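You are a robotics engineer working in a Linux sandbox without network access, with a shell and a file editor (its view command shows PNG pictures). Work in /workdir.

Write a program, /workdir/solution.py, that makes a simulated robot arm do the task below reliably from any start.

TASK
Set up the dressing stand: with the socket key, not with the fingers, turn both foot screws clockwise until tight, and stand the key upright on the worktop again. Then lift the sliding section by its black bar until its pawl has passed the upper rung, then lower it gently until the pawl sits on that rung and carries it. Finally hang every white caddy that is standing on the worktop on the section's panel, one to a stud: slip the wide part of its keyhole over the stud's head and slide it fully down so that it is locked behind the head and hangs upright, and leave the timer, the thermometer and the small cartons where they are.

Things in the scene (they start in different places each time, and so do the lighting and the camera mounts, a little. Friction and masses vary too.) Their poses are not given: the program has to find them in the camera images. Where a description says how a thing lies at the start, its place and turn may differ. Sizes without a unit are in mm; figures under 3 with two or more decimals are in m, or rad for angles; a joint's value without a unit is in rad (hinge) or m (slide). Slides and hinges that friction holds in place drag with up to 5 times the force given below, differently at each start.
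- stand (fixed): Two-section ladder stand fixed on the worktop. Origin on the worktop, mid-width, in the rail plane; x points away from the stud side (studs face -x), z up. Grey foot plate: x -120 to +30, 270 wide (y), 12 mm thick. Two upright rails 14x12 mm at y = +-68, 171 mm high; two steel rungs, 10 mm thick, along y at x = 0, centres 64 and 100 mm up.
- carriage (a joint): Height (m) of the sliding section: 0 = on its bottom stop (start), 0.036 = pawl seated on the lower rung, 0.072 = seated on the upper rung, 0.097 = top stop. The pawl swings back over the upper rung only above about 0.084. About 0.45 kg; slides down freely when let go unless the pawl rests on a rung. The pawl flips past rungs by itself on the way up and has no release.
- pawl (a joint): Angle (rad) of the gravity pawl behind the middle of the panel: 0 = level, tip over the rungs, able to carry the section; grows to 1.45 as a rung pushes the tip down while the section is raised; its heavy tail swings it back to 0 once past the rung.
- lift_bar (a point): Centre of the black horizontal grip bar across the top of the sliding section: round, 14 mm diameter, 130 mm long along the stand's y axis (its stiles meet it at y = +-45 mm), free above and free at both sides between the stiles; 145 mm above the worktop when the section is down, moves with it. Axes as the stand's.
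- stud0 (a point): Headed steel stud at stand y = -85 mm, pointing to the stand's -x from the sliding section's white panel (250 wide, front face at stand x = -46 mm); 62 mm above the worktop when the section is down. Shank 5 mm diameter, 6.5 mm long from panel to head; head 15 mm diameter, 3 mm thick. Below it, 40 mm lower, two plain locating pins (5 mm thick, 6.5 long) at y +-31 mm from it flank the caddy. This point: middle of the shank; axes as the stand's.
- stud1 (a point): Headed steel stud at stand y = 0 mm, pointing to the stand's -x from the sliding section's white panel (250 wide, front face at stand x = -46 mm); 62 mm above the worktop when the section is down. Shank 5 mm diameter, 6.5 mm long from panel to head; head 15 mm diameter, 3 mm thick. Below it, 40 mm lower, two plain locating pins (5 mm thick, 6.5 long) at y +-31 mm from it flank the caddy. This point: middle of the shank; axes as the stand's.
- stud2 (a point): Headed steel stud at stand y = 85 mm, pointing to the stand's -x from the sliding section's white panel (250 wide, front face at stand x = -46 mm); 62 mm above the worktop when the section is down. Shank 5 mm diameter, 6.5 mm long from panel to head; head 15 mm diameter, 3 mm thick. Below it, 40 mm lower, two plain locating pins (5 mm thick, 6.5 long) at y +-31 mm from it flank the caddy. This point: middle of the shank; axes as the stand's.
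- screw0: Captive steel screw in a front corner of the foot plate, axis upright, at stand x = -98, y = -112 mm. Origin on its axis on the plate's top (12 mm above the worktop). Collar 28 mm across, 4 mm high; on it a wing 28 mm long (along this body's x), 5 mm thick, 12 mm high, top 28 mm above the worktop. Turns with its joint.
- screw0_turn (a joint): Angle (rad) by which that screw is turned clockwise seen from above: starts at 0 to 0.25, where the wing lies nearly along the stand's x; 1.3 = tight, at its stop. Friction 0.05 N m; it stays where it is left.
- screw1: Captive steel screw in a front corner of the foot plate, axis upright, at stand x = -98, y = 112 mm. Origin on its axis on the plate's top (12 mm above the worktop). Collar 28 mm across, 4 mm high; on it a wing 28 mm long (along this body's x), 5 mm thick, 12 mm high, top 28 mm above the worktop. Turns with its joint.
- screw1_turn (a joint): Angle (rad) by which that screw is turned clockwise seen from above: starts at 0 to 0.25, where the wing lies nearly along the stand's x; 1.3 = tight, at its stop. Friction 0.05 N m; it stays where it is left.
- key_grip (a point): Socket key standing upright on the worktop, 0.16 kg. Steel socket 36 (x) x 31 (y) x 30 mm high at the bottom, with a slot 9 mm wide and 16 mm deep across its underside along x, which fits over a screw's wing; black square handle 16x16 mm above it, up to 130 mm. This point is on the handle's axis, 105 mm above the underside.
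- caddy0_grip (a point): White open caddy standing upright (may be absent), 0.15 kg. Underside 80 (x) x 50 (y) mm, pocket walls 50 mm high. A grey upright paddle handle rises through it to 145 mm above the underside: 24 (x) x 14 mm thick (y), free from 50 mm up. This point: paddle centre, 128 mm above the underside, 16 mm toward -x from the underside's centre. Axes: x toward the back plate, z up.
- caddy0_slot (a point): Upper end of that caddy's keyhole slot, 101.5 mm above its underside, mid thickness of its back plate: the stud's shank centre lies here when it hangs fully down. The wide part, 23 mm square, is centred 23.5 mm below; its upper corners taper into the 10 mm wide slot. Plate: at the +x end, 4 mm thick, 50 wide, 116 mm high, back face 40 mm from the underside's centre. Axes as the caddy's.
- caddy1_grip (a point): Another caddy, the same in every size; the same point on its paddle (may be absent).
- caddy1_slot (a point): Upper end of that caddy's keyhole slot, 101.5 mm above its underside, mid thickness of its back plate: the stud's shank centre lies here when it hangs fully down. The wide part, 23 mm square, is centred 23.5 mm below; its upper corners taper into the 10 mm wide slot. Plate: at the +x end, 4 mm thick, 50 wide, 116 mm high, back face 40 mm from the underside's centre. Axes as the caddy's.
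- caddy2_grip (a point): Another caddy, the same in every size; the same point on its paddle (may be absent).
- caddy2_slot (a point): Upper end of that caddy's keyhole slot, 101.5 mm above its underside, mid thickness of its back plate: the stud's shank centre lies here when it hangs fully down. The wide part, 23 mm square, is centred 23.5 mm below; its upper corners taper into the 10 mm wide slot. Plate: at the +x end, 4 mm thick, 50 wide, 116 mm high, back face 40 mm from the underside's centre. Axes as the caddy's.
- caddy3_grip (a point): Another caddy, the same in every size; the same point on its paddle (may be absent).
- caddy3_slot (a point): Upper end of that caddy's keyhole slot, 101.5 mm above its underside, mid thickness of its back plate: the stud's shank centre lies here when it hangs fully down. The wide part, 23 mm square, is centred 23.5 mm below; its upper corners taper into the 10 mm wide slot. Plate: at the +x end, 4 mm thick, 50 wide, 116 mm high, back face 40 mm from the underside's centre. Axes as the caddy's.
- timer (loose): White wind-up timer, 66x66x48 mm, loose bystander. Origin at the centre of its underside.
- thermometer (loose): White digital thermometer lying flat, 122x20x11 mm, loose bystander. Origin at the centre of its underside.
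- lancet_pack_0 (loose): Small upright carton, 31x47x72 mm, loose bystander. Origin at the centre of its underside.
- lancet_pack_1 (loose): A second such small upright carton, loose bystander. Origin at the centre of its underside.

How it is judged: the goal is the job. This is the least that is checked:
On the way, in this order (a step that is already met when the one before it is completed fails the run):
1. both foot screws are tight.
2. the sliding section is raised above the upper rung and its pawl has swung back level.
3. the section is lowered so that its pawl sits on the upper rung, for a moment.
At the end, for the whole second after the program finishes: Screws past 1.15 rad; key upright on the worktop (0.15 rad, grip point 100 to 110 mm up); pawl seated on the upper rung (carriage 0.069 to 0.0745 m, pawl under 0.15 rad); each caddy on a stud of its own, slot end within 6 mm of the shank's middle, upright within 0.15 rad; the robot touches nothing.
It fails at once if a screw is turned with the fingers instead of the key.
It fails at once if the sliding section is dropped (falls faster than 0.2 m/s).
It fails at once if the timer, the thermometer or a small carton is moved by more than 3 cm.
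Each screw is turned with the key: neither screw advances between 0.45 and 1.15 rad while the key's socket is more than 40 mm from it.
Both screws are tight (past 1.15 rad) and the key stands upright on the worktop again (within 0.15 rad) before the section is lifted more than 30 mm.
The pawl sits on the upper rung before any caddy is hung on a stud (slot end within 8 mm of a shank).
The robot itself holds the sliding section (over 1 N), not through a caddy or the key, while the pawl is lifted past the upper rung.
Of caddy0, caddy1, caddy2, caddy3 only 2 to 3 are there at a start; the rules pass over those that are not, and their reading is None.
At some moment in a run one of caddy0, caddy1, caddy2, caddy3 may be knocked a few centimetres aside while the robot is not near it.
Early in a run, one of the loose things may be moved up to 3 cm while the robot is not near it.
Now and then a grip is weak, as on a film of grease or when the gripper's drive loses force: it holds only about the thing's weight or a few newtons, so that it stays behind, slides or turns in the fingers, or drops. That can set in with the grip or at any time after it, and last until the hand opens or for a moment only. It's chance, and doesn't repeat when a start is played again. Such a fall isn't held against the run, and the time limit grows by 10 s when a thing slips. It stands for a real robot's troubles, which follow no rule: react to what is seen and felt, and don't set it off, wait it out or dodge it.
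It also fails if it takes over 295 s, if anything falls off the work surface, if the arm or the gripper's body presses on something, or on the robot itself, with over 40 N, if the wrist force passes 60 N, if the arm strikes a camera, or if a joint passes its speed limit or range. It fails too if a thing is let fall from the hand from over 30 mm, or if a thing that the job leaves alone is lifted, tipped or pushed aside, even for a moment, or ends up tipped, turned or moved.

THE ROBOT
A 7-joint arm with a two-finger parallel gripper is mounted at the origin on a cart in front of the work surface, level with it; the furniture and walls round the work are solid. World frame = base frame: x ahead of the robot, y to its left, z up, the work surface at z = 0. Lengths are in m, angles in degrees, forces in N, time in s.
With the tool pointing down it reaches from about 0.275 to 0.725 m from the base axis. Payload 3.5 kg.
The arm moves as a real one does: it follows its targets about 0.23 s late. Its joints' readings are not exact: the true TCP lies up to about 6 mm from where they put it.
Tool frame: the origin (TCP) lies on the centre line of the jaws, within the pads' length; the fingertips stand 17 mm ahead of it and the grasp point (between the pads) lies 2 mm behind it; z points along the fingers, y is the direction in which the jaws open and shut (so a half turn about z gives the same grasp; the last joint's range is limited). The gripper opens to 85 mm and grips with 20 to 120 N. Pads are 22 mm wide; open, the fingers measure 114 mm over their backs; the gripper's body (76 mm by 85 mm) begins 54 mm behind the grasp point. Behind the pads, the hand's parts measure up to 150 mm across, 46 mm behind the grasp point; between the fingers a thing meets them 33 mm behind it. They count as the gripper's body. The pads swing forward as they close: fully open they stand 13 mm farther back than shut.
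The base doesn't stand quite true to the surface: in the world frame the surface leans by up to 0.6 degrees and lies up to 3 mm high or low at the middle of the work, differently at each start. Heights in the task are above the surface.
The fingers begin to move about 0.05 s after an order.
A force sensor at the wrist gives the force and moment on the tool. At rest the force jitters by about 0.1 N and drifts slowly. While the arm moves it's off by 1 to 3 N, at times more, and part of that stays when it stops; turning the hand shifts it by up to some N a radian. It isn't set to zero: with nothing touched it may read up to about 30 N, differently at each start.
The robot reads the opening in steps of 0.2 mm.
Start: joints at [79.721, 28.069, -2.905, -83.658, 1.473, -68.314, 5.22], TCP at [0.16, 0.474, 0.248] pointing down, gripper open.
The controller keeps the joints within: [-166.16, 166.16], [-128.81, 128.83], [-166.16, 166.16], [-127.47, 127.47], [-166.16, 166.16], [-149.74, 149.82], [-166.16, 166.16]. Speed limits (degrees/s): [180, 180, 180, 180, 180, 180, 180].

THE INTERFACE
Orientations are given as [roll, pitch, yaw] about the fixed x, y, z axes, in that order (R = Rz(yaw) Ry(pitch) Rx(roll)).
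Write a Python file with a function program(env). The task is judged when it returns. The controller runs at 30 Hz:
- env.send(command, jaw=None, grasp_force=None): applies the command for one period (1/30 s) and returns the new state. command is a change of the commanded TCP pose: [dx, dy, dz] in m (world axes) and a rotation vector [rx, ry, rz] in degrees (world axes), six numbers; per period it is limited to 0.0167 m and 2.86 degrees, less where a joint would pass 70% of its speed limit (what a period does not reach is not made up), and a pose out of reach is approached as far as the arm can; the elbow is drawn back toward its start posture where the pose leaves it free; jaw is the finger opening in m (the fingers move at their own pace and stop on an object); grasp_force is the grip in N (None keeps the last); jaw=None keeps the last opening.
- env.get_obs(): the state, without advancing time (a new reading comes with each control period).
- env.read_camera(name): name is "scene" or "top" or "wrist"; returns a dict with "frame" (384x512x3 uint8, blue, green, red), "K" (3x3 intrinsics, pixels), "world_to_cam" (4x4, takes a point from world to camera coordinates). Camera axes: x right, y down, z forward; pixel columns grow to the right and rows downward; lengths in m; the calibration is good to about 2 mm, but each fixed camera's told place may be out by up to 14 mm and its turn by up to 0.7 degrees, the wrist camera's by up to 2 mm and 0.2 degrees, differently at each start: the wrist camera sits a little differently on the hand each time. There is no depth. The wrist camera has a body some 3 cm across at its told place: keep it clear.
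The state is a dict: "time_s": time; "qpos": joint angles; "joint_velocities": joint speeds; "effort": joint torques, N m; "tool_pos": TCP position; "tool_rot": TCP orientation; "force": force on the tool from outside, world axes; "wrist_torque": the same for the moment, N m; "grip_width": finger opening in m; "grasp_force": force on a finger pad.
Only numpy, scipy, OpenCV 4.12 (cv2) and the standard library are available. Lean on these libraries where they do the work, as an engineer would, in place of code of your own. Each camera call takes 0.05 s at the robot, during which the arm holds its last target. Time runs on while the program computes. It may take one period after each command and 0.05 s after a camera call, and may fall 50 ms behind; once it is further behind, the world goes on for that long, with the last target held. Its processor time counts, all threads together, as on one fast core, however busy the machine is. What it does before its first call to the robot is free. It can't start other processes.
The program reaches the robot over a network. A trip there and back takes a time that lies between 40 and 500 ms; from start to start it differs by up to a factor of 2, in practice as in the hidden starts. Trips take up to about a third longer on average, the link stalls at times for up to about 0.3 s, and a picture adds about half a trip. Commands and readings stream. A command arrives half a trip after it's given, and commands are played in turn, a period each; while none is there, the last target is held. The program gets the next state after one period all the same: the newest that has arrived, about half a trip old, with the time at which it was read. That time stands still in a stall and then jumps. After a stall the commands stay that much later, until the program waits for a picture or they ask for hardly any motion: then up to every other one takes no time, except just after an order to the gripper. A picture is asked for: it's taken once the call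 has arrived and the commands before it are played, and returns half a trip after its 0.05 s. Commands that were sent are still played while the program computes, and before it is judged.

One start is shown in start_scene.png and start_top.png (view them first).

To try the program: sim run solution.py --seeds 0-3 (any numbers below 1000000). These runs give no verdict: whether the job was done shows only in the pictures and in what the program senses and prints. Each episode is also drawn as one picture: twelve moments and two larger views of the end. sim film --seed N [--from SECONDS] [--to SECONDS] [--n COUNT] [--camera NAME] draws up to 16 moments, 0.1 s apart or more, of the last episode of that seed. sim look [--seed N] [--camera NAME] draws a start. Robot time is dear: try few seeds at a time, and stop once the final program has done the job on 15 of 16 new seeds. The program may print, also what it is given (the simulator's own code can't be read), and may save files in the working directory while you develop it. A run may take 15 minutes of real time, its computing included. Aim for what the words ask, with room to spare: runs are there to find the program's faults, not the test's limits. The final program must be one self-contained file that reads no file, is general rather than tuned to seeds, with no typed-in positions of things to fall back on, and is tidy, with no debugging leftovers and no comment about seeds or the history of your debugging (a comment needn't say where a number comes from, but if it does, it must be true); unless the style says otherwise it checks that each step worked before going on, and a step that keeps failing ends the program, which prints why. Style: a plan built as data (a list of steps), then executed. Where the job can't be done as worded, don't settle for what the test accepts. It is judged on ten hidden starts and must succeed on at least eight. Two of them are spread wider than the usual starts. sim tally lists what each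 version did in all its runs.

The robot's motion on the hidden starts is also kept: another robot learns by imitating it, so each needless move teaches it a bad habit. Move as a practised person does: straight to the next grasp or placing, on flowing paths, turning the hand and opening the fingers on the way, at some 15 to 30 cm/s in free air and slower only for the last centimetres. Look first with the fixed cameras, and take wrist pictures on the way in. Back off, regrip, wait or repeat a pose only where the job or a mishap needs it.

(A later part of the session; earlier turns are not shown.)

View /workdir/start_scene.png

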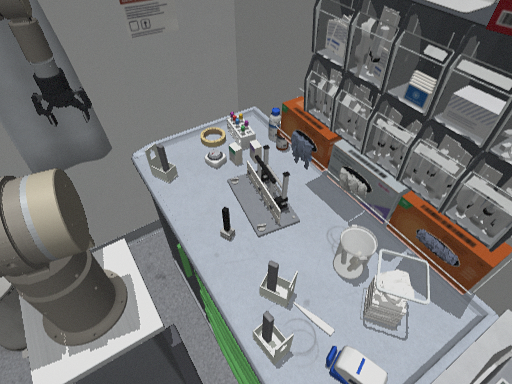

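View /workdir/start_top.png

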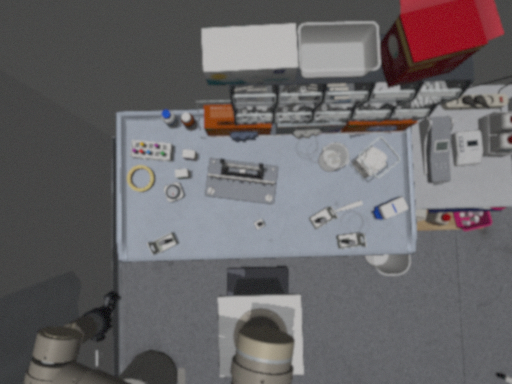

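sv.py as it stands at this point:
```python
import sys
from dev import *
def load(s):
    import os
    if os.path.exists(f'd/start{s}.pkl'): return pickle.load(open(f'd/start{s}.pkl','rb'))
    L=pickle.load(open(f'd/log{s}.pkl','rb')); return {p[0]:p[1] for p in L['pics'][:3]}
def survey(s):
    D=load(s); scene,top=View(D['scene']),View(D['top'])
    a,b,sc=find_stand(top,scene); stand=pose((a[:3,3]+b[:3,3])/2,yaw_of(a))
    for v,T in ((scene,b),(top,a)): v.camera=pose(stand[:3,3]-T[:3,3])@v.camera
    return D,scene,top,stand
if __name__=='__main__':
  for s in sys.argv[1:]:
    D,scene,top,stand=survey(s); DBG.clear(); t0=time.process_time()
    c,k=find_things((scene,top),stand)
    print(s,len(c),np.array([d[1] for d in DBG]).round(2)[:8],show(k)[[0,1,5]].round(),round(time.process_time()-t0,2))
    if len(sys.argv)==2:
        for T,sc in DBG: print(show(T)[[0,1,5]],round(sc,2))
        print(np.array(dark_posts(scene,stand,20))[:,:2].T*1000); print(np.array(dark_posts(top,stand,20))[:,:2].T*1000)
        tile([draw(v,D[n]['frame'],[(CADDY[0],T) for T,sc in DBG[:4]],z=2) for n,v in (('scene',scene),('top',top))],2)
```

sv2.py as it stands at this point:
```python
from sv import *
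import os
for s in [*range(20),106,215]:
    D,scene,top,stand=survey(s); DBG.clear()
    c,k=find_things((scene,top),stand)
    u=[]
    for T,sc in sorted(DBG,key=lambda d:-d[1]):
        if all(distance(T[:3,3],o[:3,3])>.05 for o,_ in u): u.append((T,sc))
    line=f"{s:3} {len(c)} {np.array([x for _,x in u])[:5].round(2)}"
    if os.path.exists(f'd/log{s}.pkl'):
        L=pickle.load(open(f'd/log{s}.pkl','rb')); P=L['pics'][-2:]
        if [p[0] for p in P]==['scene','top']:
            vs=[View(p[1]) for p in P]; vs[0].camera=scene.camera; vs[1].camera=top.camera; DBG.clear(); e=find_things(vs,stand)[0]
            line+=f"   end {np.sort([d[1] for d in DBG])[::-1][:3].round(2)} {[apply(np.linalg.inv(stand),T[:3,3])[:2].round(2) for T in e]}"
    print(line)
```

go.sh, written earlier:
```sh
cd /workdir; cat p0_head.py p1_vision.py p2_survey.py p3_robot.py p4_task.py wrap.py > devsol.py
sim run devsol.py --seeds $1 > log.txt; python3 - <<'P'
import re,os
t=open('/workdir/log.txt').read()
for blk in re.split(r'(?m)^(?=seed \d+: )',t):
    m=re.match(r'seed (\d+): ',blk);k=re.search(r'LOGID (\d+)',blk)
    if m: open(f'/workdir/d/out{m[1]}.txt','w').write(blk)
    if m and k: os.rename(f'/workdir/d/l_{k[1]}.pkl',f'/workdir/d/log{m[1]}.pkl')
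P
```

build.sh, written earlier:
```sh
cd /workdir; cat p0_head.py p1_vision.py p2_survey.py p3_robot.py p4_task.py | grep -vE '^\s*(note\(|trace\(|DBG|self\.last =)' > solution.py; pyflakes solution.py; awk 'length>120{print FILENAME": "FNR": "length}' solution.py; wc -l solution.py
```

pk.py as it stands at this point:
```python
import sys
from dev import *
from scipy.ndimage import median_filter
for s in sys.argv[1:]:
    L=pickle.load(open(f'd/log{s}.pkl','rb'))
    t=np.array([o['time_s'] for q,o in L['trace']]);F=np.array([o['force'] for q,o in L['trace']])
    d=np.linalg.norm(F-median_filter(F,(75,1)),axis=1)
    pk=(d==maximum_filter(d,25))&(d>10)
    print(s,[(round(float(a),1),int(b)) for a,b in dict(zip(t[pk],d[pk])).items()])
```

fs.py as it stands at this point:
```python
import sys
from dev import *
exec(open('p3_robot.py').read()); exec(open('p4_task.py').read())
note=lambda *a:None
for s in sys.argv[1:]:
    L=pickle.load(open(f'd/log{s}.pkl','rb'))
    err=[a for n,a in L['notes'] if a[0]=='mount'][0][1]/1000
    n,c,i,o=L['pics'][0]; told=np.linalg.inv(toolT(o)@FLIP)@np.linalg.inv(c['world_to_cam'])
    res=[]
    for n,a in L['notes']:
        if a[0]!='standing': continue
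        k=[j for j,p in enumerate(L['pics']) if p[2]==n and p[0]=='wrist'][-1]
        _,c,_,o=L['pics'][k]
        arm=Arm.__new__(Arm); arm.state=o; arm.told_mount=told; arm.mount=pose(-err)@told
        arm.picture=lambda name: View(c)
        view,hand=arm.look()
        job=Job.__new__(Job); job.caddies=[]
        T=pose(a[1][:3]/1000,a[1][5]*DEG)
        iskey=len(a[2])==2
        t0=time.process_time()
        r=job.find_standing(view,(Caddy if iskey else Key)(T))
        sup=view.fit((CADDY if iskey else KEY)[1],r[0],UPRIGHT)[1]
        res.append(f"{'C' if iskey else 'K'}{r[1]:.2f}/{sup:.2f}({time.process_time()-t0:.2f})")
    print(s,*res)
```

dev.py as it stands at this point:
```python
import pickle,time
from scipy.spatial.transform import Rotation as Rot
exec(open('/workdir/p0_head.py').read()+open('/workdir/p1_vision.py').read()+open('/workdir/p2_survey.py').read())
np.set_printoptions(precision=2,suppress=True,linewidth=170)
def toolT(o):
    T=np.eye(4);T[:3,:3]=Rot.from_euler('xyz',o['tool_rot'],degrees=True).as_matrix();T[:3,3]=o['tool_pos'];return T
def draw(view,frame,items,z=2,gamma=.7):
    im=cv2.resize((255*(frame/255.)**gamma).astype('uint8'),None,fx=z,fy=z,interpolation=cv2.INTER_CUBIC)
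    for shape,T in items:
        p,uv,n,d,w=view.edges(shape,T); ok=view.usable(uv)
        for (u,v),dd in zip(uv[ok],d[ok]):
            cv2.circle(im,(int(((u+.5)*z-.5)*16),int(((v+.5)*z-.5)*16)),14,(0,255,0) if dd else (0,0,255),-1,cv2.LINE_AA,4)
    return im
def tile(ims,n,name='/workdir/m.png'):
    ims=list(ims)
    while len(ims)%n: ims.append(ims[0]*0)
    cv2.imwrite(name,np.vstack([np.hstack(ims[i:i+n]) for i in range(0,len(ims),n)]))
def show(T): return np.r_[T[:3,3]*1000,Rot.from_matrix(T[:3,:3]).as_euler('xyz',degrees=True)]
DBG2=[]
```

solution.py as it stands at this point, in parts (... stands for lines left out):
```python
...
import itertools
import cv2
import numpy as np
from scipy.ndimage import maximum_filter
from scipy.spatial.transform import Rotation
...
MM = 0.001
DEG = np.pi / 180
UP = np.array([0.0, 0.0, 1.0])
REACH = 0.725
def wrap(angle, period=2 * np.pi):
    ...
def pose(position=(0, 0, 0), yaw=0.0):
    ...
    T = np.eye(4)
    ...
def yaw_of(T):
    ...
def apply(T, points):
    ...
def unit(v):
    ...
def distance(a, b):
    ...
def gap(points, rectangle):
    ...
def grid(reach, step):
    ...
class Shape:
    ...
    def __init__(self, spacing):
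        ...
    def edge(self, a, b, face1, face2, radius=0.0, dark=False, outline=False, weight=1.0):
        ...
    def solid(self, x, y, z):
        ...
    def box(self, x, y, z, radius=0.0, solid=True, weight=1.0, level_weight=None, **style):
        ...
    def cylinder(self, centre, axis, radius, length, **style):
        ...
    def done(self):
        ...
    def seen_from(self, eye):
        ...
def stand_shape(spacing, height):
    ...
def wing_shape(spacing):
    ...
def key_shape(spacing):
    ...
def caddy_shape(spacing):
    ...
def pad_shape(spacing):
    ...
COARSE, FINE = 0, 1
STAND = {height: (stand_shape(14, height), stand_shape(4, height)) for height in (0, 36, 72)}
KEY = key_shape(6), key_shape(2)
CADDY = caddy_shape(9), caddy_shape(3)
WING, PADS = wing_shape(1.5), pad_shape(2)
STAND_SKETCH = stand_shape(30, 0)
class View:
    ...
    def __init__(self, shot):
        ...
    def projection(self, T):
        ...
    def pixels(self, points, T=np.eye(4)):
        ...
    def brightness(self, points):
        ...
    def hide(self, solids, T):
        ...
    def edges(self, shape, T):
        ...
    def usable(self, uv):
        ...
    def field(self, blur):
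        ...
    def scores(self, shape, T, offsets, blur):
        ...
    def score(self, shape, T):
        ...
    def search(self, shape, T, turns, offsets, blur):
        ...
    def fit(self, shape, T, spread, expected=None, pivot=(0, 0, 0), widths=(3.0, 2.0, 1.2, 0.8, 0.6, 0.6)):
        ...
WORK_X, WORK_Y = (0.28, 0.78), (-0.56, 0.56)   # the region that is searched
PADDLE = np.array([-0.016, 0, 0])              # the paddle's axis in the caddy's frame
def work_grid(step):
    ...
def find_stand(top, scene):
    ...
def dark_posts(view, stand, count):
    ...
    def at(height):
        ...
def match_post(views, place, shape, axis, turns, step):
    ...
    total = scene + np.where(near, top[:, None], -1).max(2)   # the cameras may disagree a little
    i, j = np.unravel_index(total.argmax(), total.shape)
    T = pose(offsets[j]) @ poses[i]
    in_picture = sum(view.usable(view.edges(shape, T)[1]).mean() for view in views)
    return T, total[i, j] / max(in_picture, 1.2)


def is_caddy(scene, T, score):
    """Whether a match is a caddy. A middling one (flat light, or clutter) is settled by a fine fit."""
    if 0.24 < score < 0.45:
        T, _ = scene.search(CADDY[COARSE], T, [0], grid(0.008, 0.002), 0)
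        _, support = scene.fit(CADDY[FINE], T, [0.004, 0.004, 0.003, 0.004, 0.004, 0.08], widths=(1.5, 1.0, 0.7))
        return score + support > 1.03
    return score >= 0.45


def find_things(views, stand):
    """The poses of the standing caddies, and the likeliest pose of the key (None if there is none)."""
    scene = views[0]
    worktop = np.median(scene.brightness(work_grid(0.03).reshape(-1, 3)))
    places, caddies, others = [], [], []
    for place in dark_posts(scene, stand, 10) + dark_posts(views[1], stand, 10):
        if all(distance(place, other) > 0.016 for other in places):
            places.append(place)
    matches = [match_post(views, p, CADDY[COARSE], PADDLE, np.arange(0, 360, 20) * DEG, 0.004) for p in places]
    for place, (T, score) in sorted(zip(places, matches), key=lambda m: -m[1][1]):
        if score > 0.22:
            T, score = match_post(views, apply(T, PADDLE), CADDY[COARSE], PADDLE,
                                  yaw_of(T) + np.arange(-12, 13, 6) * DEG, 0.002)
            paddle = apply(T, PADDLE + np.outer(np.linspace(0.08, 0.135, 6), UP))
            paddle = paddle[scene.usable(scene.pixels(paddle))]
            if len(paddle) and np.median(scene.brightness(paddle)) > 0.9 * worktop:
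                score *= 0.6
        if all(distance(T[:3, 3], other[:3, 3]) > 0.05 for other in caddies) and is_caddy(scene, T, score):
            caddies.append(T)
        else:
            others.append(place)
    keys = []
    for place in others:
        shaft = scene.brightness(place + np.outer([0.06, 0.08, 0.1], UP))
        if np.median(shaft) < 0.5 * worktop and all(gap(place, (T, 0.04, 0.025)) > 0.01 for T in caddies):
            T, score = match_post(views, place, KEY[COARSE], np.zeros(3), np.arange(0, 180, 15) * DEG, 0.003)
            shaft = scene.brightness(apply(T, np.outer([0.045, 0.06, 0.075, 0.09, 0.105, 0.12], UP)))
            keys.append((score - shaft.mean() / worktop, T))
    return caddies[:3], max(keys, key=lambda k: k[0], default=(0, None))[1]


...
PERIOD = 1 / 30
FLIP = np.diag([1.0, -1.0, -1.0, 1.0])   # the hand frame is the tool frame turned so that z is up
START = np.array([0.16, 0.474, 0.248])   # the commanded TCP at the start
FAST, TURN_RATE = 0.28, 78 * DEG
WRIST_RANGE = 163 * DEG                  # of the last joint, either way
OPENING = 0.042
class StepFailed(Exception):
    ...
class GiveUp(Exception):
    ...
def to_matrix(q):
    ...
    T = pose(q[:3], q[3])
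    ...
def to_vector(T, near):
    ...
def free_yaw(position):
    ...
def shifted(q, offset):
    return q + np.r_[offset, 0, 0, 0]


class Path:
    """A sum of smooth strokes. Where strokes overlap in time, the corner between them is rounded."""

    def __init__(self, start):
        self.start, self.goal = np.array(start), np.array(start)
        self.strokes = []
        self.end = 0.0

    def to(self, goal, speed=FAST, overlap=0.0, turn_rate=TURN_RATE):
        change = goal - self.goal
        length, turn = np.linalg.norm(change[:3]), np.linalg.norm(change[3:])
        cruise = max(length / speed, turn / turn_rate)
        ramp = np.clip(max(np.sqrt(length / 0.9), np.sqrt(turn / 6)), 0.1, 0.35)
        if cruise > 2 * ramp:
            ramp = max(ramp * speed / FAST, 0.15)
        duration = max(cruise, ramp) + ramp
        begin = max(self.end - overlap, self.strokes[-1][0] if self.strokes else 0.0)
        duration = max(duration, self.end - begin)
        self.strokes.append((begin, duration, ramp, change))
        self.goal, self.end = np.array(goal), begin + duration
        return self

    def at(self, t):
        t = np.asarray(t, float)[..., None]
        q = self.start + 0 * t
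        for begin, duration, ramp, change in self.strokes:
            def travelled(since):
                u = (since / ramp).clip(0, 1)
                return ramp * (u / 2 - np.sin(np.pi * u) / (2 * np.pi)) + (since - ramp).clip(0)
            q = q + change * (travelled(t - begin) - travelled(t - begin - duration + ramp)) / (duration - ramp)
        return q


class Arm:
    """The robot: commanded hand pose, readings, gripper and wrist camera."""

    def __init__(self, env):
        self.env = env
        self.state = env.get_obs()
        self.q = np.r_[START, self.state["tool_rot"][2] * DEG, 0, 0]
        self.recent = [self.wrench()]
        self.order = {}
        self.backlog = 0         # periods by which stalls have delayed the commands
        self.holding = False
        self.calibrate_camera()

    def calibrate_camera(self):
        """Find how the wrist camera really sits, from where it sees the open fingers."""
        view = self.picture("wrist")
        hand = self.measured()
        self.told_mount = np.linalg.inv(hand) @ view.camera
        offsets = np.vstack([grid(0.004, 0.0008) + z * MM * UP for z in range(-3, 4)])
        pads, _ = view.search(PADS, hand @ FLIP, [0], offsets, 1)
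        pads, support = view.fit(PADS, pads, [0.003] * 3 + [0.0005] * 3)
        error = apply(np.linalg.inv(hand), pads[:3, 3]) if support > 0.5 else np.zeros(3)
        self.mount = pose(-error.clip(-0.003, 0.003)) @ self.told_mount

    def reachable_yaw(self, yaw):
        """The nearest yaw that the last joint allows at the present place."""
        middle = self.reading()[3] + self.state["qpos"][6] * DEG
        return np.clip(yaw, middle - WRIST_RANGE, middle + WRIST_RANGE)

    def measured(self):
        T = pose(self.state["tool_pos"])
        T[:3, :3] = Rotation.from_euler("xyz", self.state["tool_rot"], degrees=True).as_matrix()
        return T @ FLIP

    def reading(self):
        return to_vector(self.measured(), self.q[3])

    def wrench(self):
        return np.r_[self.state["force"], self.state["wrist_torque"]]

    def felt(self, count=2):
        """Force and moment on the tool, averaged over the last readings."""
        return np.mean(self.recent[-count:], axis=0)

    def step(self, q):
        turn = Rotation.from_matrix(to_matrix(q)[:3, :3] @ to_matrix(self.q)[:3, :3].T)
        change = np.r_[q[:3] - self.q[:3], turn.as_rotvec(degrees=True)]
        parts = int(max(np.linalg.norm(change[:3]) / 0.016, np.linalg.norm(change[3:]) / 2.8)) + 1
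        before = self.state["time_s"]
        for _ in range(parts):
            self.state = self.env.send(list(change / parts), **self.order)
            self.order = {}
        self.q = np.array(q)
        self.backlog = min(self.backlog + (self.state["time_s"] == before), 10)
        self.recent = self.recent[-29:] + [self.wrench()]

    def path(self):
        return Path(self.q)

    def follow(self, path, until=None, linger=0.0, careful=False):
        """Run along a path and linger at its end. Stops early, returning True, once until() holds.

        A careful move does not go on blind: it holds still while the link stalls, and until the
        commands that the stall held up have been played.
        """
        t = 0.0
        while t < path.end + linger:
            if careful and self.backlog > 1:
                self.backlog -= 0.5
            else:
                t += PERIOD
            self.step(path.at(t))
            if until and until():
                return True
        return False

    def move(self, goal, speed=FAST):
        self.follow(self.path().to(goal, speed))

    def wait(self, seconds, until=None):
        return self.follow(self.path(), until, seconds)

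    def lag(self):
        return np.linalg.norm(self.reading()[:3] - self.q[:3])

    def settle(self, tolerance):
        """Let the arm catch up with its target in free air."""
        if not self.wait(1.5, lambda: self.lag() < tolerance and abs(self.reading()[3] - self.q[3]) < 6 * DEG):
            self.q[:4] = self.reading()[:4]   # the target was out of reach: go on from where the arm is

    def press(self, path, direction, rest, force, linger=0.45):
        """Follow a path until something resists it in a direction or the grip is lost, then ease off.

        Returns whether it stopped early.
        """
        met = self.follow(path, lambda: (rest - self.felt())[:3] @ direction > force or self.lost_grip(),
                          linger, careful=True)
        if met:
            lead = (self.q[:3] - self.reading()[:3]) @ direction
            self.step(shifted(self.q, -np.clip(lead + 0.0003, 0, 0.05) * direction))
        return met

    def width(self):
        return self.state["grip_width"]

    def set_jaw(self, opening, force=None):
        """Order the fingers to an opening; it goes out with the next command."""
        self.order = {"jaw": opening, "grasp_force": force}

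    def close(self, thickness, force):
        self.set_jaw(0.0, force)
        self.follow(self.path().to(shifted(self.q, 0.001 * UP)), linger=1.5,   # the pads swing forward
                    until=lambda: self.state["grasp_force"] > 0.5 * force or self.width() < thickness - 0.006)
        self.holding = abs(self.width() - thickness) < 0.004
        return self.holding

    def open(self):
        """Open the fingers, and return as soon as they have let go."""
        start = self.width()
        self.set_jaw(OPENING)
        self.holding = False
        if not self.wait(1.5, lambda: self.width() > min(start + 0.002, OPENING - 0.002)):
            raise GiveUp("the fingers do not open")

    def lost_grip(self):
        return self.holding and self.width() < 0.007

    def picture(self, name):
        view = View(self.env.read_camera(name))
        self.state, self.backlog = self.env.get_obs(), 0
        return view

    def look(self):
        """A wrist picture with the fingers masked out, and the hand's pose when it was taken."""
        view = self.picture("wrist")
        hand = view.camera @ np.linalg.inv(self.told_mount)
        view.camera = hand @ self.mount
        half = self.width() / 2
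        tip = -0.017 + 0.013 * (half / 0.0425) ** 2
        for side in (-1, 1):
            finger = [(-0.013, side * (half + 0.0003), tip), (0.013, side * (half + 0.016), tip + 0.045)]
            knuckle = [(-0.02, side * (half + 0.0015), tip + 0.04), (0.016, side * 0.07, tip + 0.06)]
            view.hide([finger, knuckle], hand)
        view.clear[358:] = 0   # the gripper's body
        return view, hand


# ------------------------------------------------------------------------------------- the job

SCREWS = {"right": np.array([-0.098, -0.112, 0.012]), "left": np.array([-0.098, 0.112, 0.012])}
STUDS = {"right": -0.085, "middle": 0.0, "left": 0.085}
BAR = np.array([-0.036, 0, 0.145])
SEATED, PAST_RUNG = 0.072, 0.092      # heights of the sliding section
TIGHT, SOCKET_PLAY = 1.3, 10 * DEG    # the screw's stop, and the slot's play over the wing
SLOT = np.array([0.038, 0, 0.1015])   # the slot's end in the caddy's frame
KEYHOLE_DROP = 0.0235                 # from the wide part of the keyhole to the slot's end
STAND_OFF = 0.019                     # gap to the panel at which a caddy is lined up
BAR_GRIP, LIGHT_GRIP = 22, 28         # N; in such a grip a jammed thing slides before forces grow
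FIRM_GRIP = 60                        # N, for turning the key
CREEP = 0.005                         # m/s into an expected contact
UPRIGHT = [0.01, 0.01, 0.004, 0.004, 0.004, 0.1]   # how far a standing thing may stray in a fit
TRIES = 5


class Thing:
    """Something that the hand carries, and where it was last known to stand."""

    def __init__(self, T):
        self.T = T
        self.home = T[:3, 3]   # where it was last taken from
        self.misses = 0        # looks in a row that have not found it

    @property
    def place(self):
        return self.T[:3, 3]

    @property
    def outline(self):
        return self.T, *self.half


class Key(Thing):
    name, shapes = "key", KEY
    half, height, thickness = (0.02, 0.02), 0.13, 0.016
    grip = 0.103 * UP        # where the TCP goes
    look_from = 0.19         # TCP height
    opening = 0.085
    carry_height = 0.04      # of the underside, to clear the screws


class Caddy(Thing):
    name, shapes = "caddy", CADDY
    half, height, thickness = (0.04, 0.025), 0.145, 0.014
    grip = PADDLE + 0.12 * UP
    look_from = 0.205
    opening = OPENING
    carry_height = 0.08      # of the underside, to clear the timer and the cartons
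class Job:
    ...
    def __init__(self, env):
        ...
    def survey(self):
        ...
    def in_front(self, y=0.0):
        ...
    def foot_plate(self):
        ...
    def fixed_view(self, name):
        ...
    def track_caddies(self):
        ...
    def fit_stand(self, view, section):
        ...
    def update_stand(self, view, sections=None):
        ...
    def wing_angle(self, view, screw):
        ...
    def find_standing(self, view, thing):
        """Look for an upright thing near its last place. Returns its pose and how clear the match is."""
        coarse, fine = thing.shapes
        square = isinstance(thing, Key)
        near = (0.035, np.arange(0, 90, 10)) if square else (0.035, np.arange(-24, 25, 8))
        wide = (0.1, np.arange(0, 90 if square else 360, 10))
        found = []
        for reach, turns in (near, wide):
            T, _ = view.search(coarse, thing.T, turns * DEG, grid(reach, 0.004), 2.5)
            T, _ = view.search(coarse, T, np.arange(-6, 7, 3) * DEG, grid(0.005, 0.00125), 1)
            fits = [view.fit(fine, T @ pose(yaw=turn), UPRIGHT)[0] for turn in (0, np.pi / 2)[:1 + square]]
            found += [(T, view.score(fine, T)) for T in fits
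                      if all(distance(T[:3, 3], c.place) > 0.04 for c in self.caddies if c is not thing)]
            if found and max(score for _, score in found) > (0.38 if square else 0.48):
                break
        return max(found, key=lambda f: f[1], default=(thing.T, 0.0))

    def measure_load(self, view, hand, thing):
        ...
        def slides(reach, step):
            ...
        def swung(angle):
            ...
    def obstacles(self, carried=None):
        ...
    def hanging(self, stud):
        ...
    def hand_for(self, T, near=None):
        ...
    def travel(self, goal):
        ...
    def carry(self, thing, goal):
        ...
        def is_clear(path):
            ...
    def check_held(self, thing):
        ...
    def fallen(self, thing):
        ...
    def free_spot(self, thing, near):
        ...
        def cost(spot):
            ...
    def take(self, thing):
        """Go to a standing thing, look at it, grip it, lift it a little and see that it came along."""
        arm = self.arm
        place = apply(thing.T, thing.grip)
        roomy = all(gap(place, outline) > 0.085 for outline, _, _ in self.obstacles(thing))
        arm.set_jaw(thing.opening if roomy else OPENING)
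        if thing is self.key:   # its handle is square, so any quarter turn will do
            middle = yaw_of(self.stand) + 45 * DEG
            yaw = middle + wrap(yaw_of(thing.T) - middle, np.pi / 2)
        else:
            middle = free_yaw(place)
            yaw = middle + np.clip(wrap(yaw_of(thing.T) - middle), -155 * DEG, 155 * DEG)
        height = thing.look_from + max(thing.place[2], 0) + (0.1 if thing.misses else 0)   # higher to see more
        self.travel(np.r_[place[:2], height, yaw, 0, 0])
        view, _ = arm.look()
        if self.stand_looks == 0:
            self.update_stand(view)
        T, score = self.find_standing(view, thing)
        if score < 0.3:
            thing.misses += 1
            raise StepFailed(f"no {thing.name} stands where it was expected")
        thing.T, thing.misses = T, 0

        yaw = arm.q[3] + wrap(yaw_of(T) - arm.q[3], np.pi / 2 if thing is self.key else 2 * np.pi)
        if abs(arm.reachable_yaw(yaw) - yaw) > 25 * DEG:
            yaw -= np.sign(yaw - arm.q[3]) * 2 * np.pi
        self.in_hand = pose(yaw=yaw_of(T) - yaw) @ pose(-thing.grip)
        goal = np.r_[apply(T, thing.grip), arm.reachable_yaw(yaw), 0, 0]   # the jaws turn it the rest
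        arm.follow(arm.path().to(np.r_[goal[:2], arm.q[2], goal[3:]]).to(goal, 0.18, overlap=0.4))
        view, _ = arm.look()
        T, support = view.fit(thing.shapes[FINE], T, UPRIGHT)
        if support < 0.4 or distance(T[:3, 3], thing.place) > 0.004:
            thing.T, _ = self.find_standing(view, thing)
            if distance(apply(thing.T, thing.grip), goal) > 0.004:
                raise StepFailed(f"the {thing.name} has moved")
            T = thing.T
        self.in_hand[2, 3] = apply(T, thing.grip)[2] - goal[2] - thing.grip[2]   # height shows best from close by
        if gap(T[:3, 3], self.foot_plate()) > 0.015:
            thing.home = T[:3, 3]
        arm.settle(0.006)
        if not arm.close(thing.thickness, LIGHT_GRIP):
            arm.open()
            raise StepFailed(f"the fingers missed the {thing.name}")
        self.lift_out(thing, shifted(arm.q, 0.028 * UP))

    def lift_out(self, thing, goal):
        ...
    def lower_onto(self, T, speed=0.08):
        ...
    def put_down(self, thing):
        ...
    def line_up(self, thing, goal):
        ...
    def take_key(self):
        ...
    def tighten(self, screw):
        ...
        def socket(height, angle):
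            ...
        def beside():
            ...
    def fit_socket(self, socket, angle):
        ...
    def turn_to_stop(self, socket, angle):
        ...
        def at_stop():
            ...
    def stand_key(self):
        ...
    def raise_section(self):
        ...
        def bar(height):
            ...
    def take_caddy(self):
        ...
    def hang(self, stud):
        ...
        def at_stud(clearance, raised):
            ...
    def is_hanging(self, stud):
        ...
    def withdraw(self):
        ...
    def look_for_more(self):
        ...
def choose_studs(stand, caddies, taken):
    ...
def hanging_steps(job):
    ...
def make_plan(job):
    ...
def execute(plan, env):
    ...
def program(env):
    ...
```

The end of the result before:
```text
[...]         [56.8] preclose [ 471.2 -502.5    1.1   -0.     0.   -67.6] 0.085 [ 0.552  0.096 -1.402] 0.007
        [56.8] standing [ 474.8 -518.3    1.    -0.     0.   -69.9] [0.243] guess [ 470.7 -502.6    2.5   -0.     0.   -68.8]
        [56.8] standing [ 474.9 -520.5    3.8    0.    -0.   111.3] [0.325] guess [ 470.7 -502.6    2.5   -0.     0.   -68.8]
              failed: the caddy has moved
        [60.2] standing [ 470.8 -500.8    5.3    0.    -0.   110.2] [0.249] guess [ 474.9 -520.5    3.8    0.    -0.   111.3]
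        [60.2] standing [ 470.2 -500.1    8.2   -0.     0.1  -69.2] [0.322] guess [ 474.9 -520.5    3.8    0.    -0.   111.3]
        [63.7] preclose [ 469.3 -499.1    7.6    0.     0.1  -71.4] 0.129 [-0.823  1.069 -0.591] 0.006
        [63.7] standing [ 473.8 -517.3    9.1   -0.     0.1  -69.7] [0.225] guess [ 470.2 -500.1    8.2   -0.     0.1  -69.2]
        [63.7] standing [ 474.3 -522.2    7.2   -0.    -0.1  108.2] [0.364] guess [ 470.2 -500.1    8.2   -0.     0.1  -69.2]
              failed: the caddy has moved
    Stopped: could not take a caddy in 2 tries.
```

```bash
cd /workdir && cat > sv5.py <<'P'
from sv import *
import os
rng=np.random.default_rng(0); rows=[]
def feats(views,T):
    f=[]
    for v in views:
        wt=np.median(v.brightness(work_grid(0.03).reshape(-1,3)))
        T0=v.search(CADDY[0],T,[0],grid(.008,.002),0)[0]
        T2,sup=v.fit(CADDY[1],T0,[.004,.004,.003,.004,.004,.08],widths=(1.5,1,.7))
        vis=v.usable(v.edges(CADDY[0],T2)[1]).mean()
        pad=apply(T2,PADDLE+np.outer(np.linspace(.08,.135,6),UP)); ok=v.usable(v.pixels(pad))
        f+=[sup,vis,np.median(v.brightness(pad[ok]))/wt if ok.any() else -1]
    return f
for s in [*range(20),106,215,307]:
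    D,scene,top,stand=survey(s); truth=find_things((scene,top),stand)[0]
    sets=[((scene,top),truth)]
    if os.path.exists(f'd/log{s}.pkl'):
        L=pickle.load(open(f'd/log{s}.pkl','rb')); k=[i for i,p in enumerate(L['pics']) if p[0]=='scene'][-1]
        if k>2:
            vs=[View(p[1]) for p in L['pics'][k:k+2]]; vs[0].camera=scene.camera; vs[1].camera=top.camera; sets.append((vs,[]))
    for vs,tr in sets:
        cams=[v.camera for v in vs]
        for rep in range(3):
            d=rng.normal(size=3)*[.004,.004,.002]*(rep>0)
            for v,c in zip(vs,cams): v.camera=pose(d)@c
            DBG.clear(); find_things(vs,stand); u=[]
            for T,sc in sorted(DBG,key=lambda d:-d[1]):
                if sc>.24 and all(distance(T[:3,3],o[:3,3])>.05 for o in u):
                    u.append(T); rows.append((any(distance(T[:3,3]-d,o[:3,3])<.025 for o in tr),s,sc,*feats(vs,T),*T[:2,3]))
        for v,c in zip(vs,cams): v.camera=c
np.save('d/feat.npy',rows)
R=np.array(rows); t=R[R[:,0]==1];f=R[R[:,0]==0]; print(len(t),len(f))
print(t[np.argsort(t[:,2]+t[:,3])][:8]); print(f[np.argsort(-f[:,2]-f[:,3])][:14])
print('true',t[:,2:9].min(0),t[:,2:9].max(0)); print(np.percentile(t[:,8],[50,90,97]), np.percentile(f[:,8],[3,10,50]))
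P
python3 sv5.py; cat > fw.py <<'P'
import sys
from dev import *
exec(open('p3_robot.py').read()); exec(open('p4_task.py').read())
for s in [*range(1,20),106,307]:
    L=pickle.load(open(f'd/log{s}.pkl','rb'))
    err=[a for n,a in L['notes'] if a[0]=='mount'][0][1]/1000
    n,c,i,o=L['pics'][0]; told=np.linalg.inv(toolT(o)@FLIP)@np.linalg.inv(c['world_to_cam'])
    res=[]
    for n,a in L['notes']:
        if a[0]!='standing' or len(a[2])==2: continue
        k=[j for j,p in enumerate(L['pics']) if p[2]==n and p[0]=='wrist'][-1]
        _,c,_,o=L['pics'][k]
        arm=Arm.__new__(Arm); arm.state=o; arm.told_mount=told; arm.mount=pose(-err)@told
        arm.picture=lambda name: View(c)
        view,hand=arm.look()
        T=pose(a[1][:3]/1000); T[:3,:3]=Rot.from_euler('xyz',a[1][3:],degrees=True).as_matrix()
        T,sup=view.fit(CADDY[1],T,UPRIGHT,widths=(1,.6))
        res.append(f"{view.score(CADDY[1],T):.2f}/{sup:.2f}/{view.usable(view.edges(CADDY[0],T)[1]).mean():.1f}")
    print(s,*res)
P
python3 fw.py
```

```text
168 83
[[  1.   215.     0.36   0.79   1.     0.43   0.66   1.     0.68   0.47  -0.32]
 [  1.   215.     0.36   0.79   1.     0.43   0.66   1.     0.68   0.47  -0.32]
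 [  1.   215.     0.36   0.8    1.     0.44   0.66   1.     0.68   0.47  -0.32]
 [  1.     9.     0.41   0.77   1.     0.37   0.7    1.     0.36   0.5    0.39]
 [  1.     9.     0.41   0.77   1.     0.37   0.7    1.     0.36   0.49   0.38]
 [  1.     9.     0.41   0.77   1.     0.37   0.71   1.     0.36   0.49   0.38]
 [  1.    12.     0.44   0.8    1.     0.31   0.84   1.     0.42   0.41   0.38]
 [  1.     4.     0.46   0.81   1.     0.36   0.71   1.     0.29   0.41   0.45]]
[[  0.     2.     0.35   0.64   1.     0.39   0.5    1.     0.56   0.5    0.26]
 [  0.   106.     0.36   0.61   1.     0.83   0.49   1.     0.66   0.6    0.43]
 [  0.     4.     0.26   0.71   1.     0.84   0.35   1.     0.79   0.66   0.29]
 [  0.   106.     0.36   0.6    1.     0.82   0.5    1.     0.67   0.6    0.43]
 [  0.   106.     0.36   0.58   1.     0.82   0.5    1.     0.66   0.6    0.42]
 [  0.   307.     0.33   0.6    0.18  -1.     0.44   1.     0.94   0.48  -0.53]
 [  0.     6.     0.26   0.65   1.     0.45   0.51   1.     0.86   0.57   0.06]
 [  0.    19.     0.27   0.63   1.     0.18   0.46   1.     0.67   0.7    0.23]
 [  0.    19.     0.27   0.62   1.     0.18   0.45   1.     0.67   0.7    0.22]
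 [  0.    19.     0.27   0.61   1.     0.26   0.48   1.     0.66   0.7    0.23]
 [  0.    10.     0.28   0.6    1.     0.56   0.44   1.     0.71   0.72   0.14]
 [  0.    11.     0.27   0.6    1.     0.91   0.45   1.     0.59   0.65   0.24]
 [  0.     5.     0.29   0.57   1.     0.24   0.47   1.     0.59   0.27   0.07]
 [  0.     5.     0.29   0.57   1.     0.24   0.47   1.     0.58   0.26   0.06]]
true [0.36 0.77 0.35 0.31 0.56 1.   0.28] [0.61 0.96 1.   0.59 0.87 1.   0.88]
[0.66 0.75 0.78] [0.35 0.46 0.66]
1 0.68/0.87/1.0 0.70/0.90/1.0 0.46/0.50/1.0 0.46/0.50/1.0 0.45/0.62/1.0 0.45/0.62/1.0 0.54/0.61/1.0
2 0.77/0.92/1.0 0.69/0.92/1.0 0.63/0.85/1.0
3 0.61/0.81/1.0 0.55/0.75/1.0
4 0.67/0.90/1.0 0.73/0.91/1.0 0.67/0.90/1.0
5 0.70/0.92/1.0 0.73/0.93/1.0
6 0.65/0.88/1.0 0.72/0.93/1.0 0.74/0.92/1.0
7 0.69/0.91/1.0 0.69/0.93/1.0
8 0.75/0.89/1.0 0.71/0.91/1.0 0.74/0.93/1.0
9 0.73/0.85/1.0 0.72/0.83/1.0 0.66/0.78/1.0
10 0.73/0.89/1.0 0.74/0.91/1.0 0.74/0.93/1.0
11 0.77/0.92/1.0 0.70/0.83/1.0 0.63/0.80/1.0
12 0.75/0.91/1.0 0.66/0.89/1.0 0.73/0.94/1.0
13 0.67/0.88/1.0 0.67/0.84/1.0 0.69/0.81/1.0
14 0.65/0.80/1.0 0.61/0.77/1.0
15 0.62/0.68/1.0 0.68/0.86/1.0
16 0.73/0.95/1.0 0.73/0.91/1.0 0.68/0.81/1.0
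17 0.69/0.90/1.0 0.72/0.93/1.0
18 0.60/0.71/1.0 0.59/0.69/1.0
19 0.70/0.87/1.0 0.48/0.51/1.0 0.48/0.51/1.0
106 0.70/0.89/1.0 0.16/0.19/1.0 0.73/0.91/1.0
307 0.70/0.90/1.0 0.71/0.90/1.0 0.26/0.24/1.0 0.32/0.25/1.0 0.25/0.24/1.0 0.33/0.29/0.9 0.25/0.24/1.0 0.32/0.29/1.0 0.23/0.22/1.0 0.36/0.26/0.9
```

```bash
cd /workdir && python3 - <<'P'
import numpy as np
np.set_printoptions(precision=2,suppress=True,linewidth=170)
R=np.load('d/feat.npy'); m=(R[:,3]*R[:,4]+R[:,6]*R[:,7])/(R[:,4]+R[:,7]); c=R[:,2]+m
t=R[:,0]==1
print(np.sort(c[t])[:12],np.sort(c[~t])[::-1][:12], R[~t,2].max()); print(np.c_[R,c][t&(R[:,4]<.9)][::3])
def rep(a,b,n=1):
    global s
    assert s.count(a)==n,(a,s.count(a))
    s=s.replace(a,b)
s=open('p2_survey.py').read()
i=s.index('def is_caddy'); j=s.index('def find_things')
s=s[:i]+'''def is_caddy(views, T, score):
    """Whether a match is a caddy. A middling one (flat light, or clutter) is settled by fine fits."""
    if not 0.24 < score < 0.48:
        return score >= 0.48
    supports, in_picture = [], []
    for view in views:
        start, _ = view.search(CADDY[COARSE], T, [0], grid(0.008, 0.002), 0)
        _, support = view.fit(CADDY[FINE], start, [0.004, 0.004, 0.003, 0.004, 0.004, 0.08], widths=(1.5, 1.0, 0.7))
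        supports.append(support)
        in_picture.append(view.usable(view.edges(CADDY[COARSE], T)[1]).mean())
    return score + np.dot(supports, in_picture) / max(sum(in_picture), 1) > 0.99


'''+s[j:]
rep("is_caddy(scene, T","is_caddy(views, T")
open('p2_survey.py','w').write(s)
s=open('p4_task.py').read()
rep("    opening = 0.085\n","    least_match = 0.33       # edge support in a wrist picture\n    opening = 0.085\n")
rep("    opening = OPENING\n","    least_match = 0.4\n    opening = OPENING\n")
rep('''        """Look for an upright thing near its last place. Returns its pose and how clear the match is."""''','''        """Find an upright thing near its last place and return its pose, or fail the step."""''')
rep('''        return max(found, key=lambda f: f[1], default=(thing.T, 0.0))
''','''        T, score = max(found, key=lambda f: f[1], default=(thing.T, 0.0))
        if score < thing.least_match:
            thing.misses += 1
            raise StepFailed(f"no {thing.name} stands where it was expected")
        return T
''')
rep('''        T, score = self.find_standing(view, thing)
        if score < 0.3:
            thing.misses += 1
            raise StepFailed(f"no {thing.name} stands where it was expected")
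        thing.T, thing.misses = T, 0
''','''        T = thing.T = self.find_standing(view, thing)
''')
rep('''            thing.T, _ = self.find_standing(view, thing)
            if distance(apply(thing.T, thing.grip), goal) > 0.004:
                raise StepFailed(f"the {thing.name} has moved")
            T = thing.T
''','''            T = thing.T = self.find_standing(view, thing)
            if distance(apply(T, thing.grip), goal) > 0.004:
                raise StepFailed(f"the {thing.name} has moved")
        thing.misses = 0
''')
rep("# looks in a row that have not found it","# looks that have not found it since it was last reached")
open('p4_task.py','w').write(s)
P
bash build.sh; sed -i 's/106,215\]/106,215,307]/; s/P=L\[.pics.\]\[-2:\]/k=[i for i,p in enumerate(L["pics"]) if p[0]=="scene"][-1]; P=L["pics"][k:k+2] if k>2 else []/' sv2.py; python3 sv2.py;  sed -n '/def take(self/,/def lift_out/p' solution.py
```

```text
[1.09 1.09 1.09 1.14 1.14 1.15 1.17 1.2  1.21 1.21 1.21 1.21] [0.95 0.94 0.94 0.92 0.91 0.91 0.9  0.9  0.89 0.89 0.85 0.84] 0.403922232773786
[[ 1.    3.    0.59  0.94  0.35  0.39  0.85  1.    0.47  0.36 -0.43  1.46]
 [ 1.    5.    0.46  0.85  0.64  0.44  0.71  1.    0.49  0.35 -0.38  1.23]]
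1366 solution.py
  0 3 [0.48 0.48 0.44 0.22 0.22]
  1 2 [0.51 0.51 0.28 0.21 0.2 ]
  2 3 [0.48 0.47 0.43 0.29 0.27]
  3 2 [0.59 0.5  0.2  0.18 0.18]   end [0.27 0.27 0.2 ] []
  4 3 [0.54 0.53 0.46 0.22 0.19]
  5 2 [0.52 0.46 0.21 0.19 0.19]   end [0.29 0.22 0.21] []
  6 2 [0.55 0.54 0.22 0.21 0.19]   end [0.22 0.22 0.2 ] []
  7 2 [0.57 0.55 0.24 0.21 0.2 ]   end [0.22 0.22 0.21] []
  8 3 [0.54 0.52 0.5  0.2  0.2 ]
  9 3 [0.53 0.5  0.41 0.28 0.19]
 10 2 [0.55 0.48 0.21 0.21 0.19]   end [0.22 0.21 0.2 ] []
 11 3 [0.5  0.5  0.48 0.28 0.27]
 12 3 [0.58 0.53 0.45 0.3  0.28]
 13 3 [0.58 0.52 0.52 0.21 0.2 ]
 14 2 [0.5  0.49 0.22 0.2  0.2 ]   end [0.4  0.25 0.25] []
 15 2 [0.58 0.49 0.22 0.22 0.22]   end [0.22 0.21 0.21] []
 16 3 [0.61 0.55 0.52 0.3  0.2 ]
 17 2 [0.51 0.51 0.22 0.2  0.2 ]   end [0.27 0.27 0.22] []
 18 2 [0.51 0.45 0.21 0.2  0.19]   end [0.39 0.22 0.21] []
 19 2 [0.53 0.45 0.22 0.21 0.21]   end [0.27 0.21 0.21] []
106 2 [0.52 0.51 0.31 0.28 0.22]   end [0.36 0.22 0.22] []
215 3 [0.49 0.43 0.36 0.2  0.19]
307 2 [0.55 0.45 0.25 0.21 0.21]   end [0.25 0.25 0.21] []
    def take(self, thing):
        """Go to a standing thing, look at it, grip it, lift it a little and see that it came along."""
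        arm = self.arm
        place = apply(thing.T, thing.grip)
        roomy = all(gap(place, outline) > 0.085 for outline, _, _ in self.obstacles(thing))
        arm.set_jaw(thing.opening if roomy else OPENING)
        if thing is self.key:   # its handle is square, so any quarter turn will do
            middle = yaw_of(self.stand) + 45 * DEG
            yaw = middle + wrap(yaw_of(thing.T) - middle, np.pi / 2)
        else:
            middle = free_yaw(place)
            yaw = middle + np.clip(wrap(yaw_of(thing.T) - middle), -155 * DEG, 155 * DEG)
        height = thing.look_from + max(thing.place[2], 0) + (0.1 if thing.misses else 0)   # higher to see more
        self.travel(np.r_[place[:2], height, yaw, 0, 0])
        view, _ = arm.look()
        if self.stand_looks == 0:
            self.update_stand(view)
        T = thing.T = self.find_standing(view, thing)

        yaw = arm.q[3] + wrap(yaw_of(T) - arm.q[3], np.pi / 2 if thing is self.key else 2 * np.pi)
        if abs(arm.reachable_yaw(yaw) - yaw) > 25 * DEG:
            yaw -= np.sign(yaw - arm.q[3]) * 2 * np.pi
        self.in_hand = pose(yaw=yaw_of(T) - yaw) @ pose(-thing.grip)
        goal = np.r_[apply(T, thing.grip), arm.reachable_yaw(yaw), 0, 0]   # the jaws turn it the rest
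        arm.follow(arm.path().to(np.r_[goal[:2], arm.q[2], goal[3:]]).to(goal, 0.18, overlap=0.4))
        view, _ = arm.look()
        T, support = view.fit(thing.shapes[FINE], T, UPRIGHT)
        if support < 0.4 or distance(T[:3, 3], thing.place) > 0.004:
            T = thing.T = self.find_standing(view, thing)
            if distance(apply(T, thing.grip), goal) > 0.004:
                raise StepFailed(f"the {thing.name} has moved")
        thing.misses = 0
        self.in_hand[2, 3] = apply(T, thing.grip)[2] - goal[2] - thing.grip[2]   # height shows best from close by
        if gap(T[:3, 3], self.foot_plate()) > 0.015:
            thing.home = T[:3, 3]
        arm.settle(0.006)
        if not arm.close(thing.thickness, LIGHT_GRIP):
            arm.open()
            raise StepFailed(f"the fingers missed the {thing.name}")
        self.lift_out(thing, shifted(arm.q, 0.028 * UP))

    def lift_out(self, thing, goal):
```

```bash
cd /workdir && sed -i 's/max(sum(in_picture), 1) > 0.99/max(sum(in_picture), 1) > 1.01/' p2_survey.py; bash build.sh; cp wrap.py wrap0.py; cat >> wrap.py <<'P'
_survey, _carry = Job.survey, Job.carry
def survey(self):
    _survey(self); self.caddies.insert(1, Caddy(pose((0.45, -0.52, 0), 106*DEG)))
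Job.survey = survey
ONCE=[]
def carry(self, thing, goal):
    if thing is not self.key and self.hung and not ONCE:
        ONCE.append(1); self.arm.move(shifted(self.arm.q, [0.02, 0.02, -0.012])); self.arm.settle(0.003)
        raise self.fallen(thing)
    _carry(self, thing, goal)
Job.carry = carry
P
bash go.sh 307; mv wrap0.py wrap.py; grep -E "ran|stopped|peaks| s  |more|standing|failed|Stop|Done|Error" d/out307.txt | cut -c1-170
```

```text
1366 solution.py
seed 307: stopped at 51.01 s: the force at the wrist passed 60 N (51.01 s, 1.14 s of it while the program computed)
  peaks (forces smoothed over 0.04 s; joint_speed as a share of its limit): {'wrist_N': 60.3, 'joint_speed': 0.58}
       1.2 s  take the key
        [3.9] standing [ 415.3 -157.8    1.9   -0.2    0.   142.6] [0.601 0.34 ] guess [ 388. -141.    0.    0.    0.  135.]
       6.1 s  tighten the right screw
      11.9 s  tighten the left screw
      18.5 s  stand the key on the worktop
      21.8 s  seat the section on the upper rung
      28.6 s  take a caddy
        [30.0] standing [445.8 312.6   1.6  -0.2  -0.3 128.9] [0.69] guess [445.6 311.6   3.5   0.    0.  126. ]
      32.3 s  hang it on the left stud
      38.1 s  take a caddy
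        [41.3] standing [ 471.1 -498.3    4.7   -0.     0.   110.6] [0.206] guess [ 459.  -533.4    3.5    0.     0.   106. ]
        [41.3] standing [ 472.2 -500.     2.1   -0.    -0.1  -69.4] [0.237] guess [ 459.  -533.4    3.5    0.     0.   106. ]
              failed: no caddy stands where it was expected
      41.7 s  take a caddy
        [42.4] standing [ 464.3 -504.9    3.3   -0.2    0.   111.5] [0.343] guess [ 459.  -533.4    3.5    0.     0.   106. ]
        [42.4] standing [ 472.3 -483.4    9.     0.    -0.  -158.4] [0.262] guess [ 459.  -533.4    3.5    0.     0.   106. ]
              failed: no caddy stands where it was expected
      42.8 s  take a caddy
      42.8 s  take a caddy
        [46.5] standing [ 363.2 -253.8    2.6    0.     0.1 -150.7] [0.646] guess [ 366.6 -250.4    3.5    0.     0.  -154. ]
```

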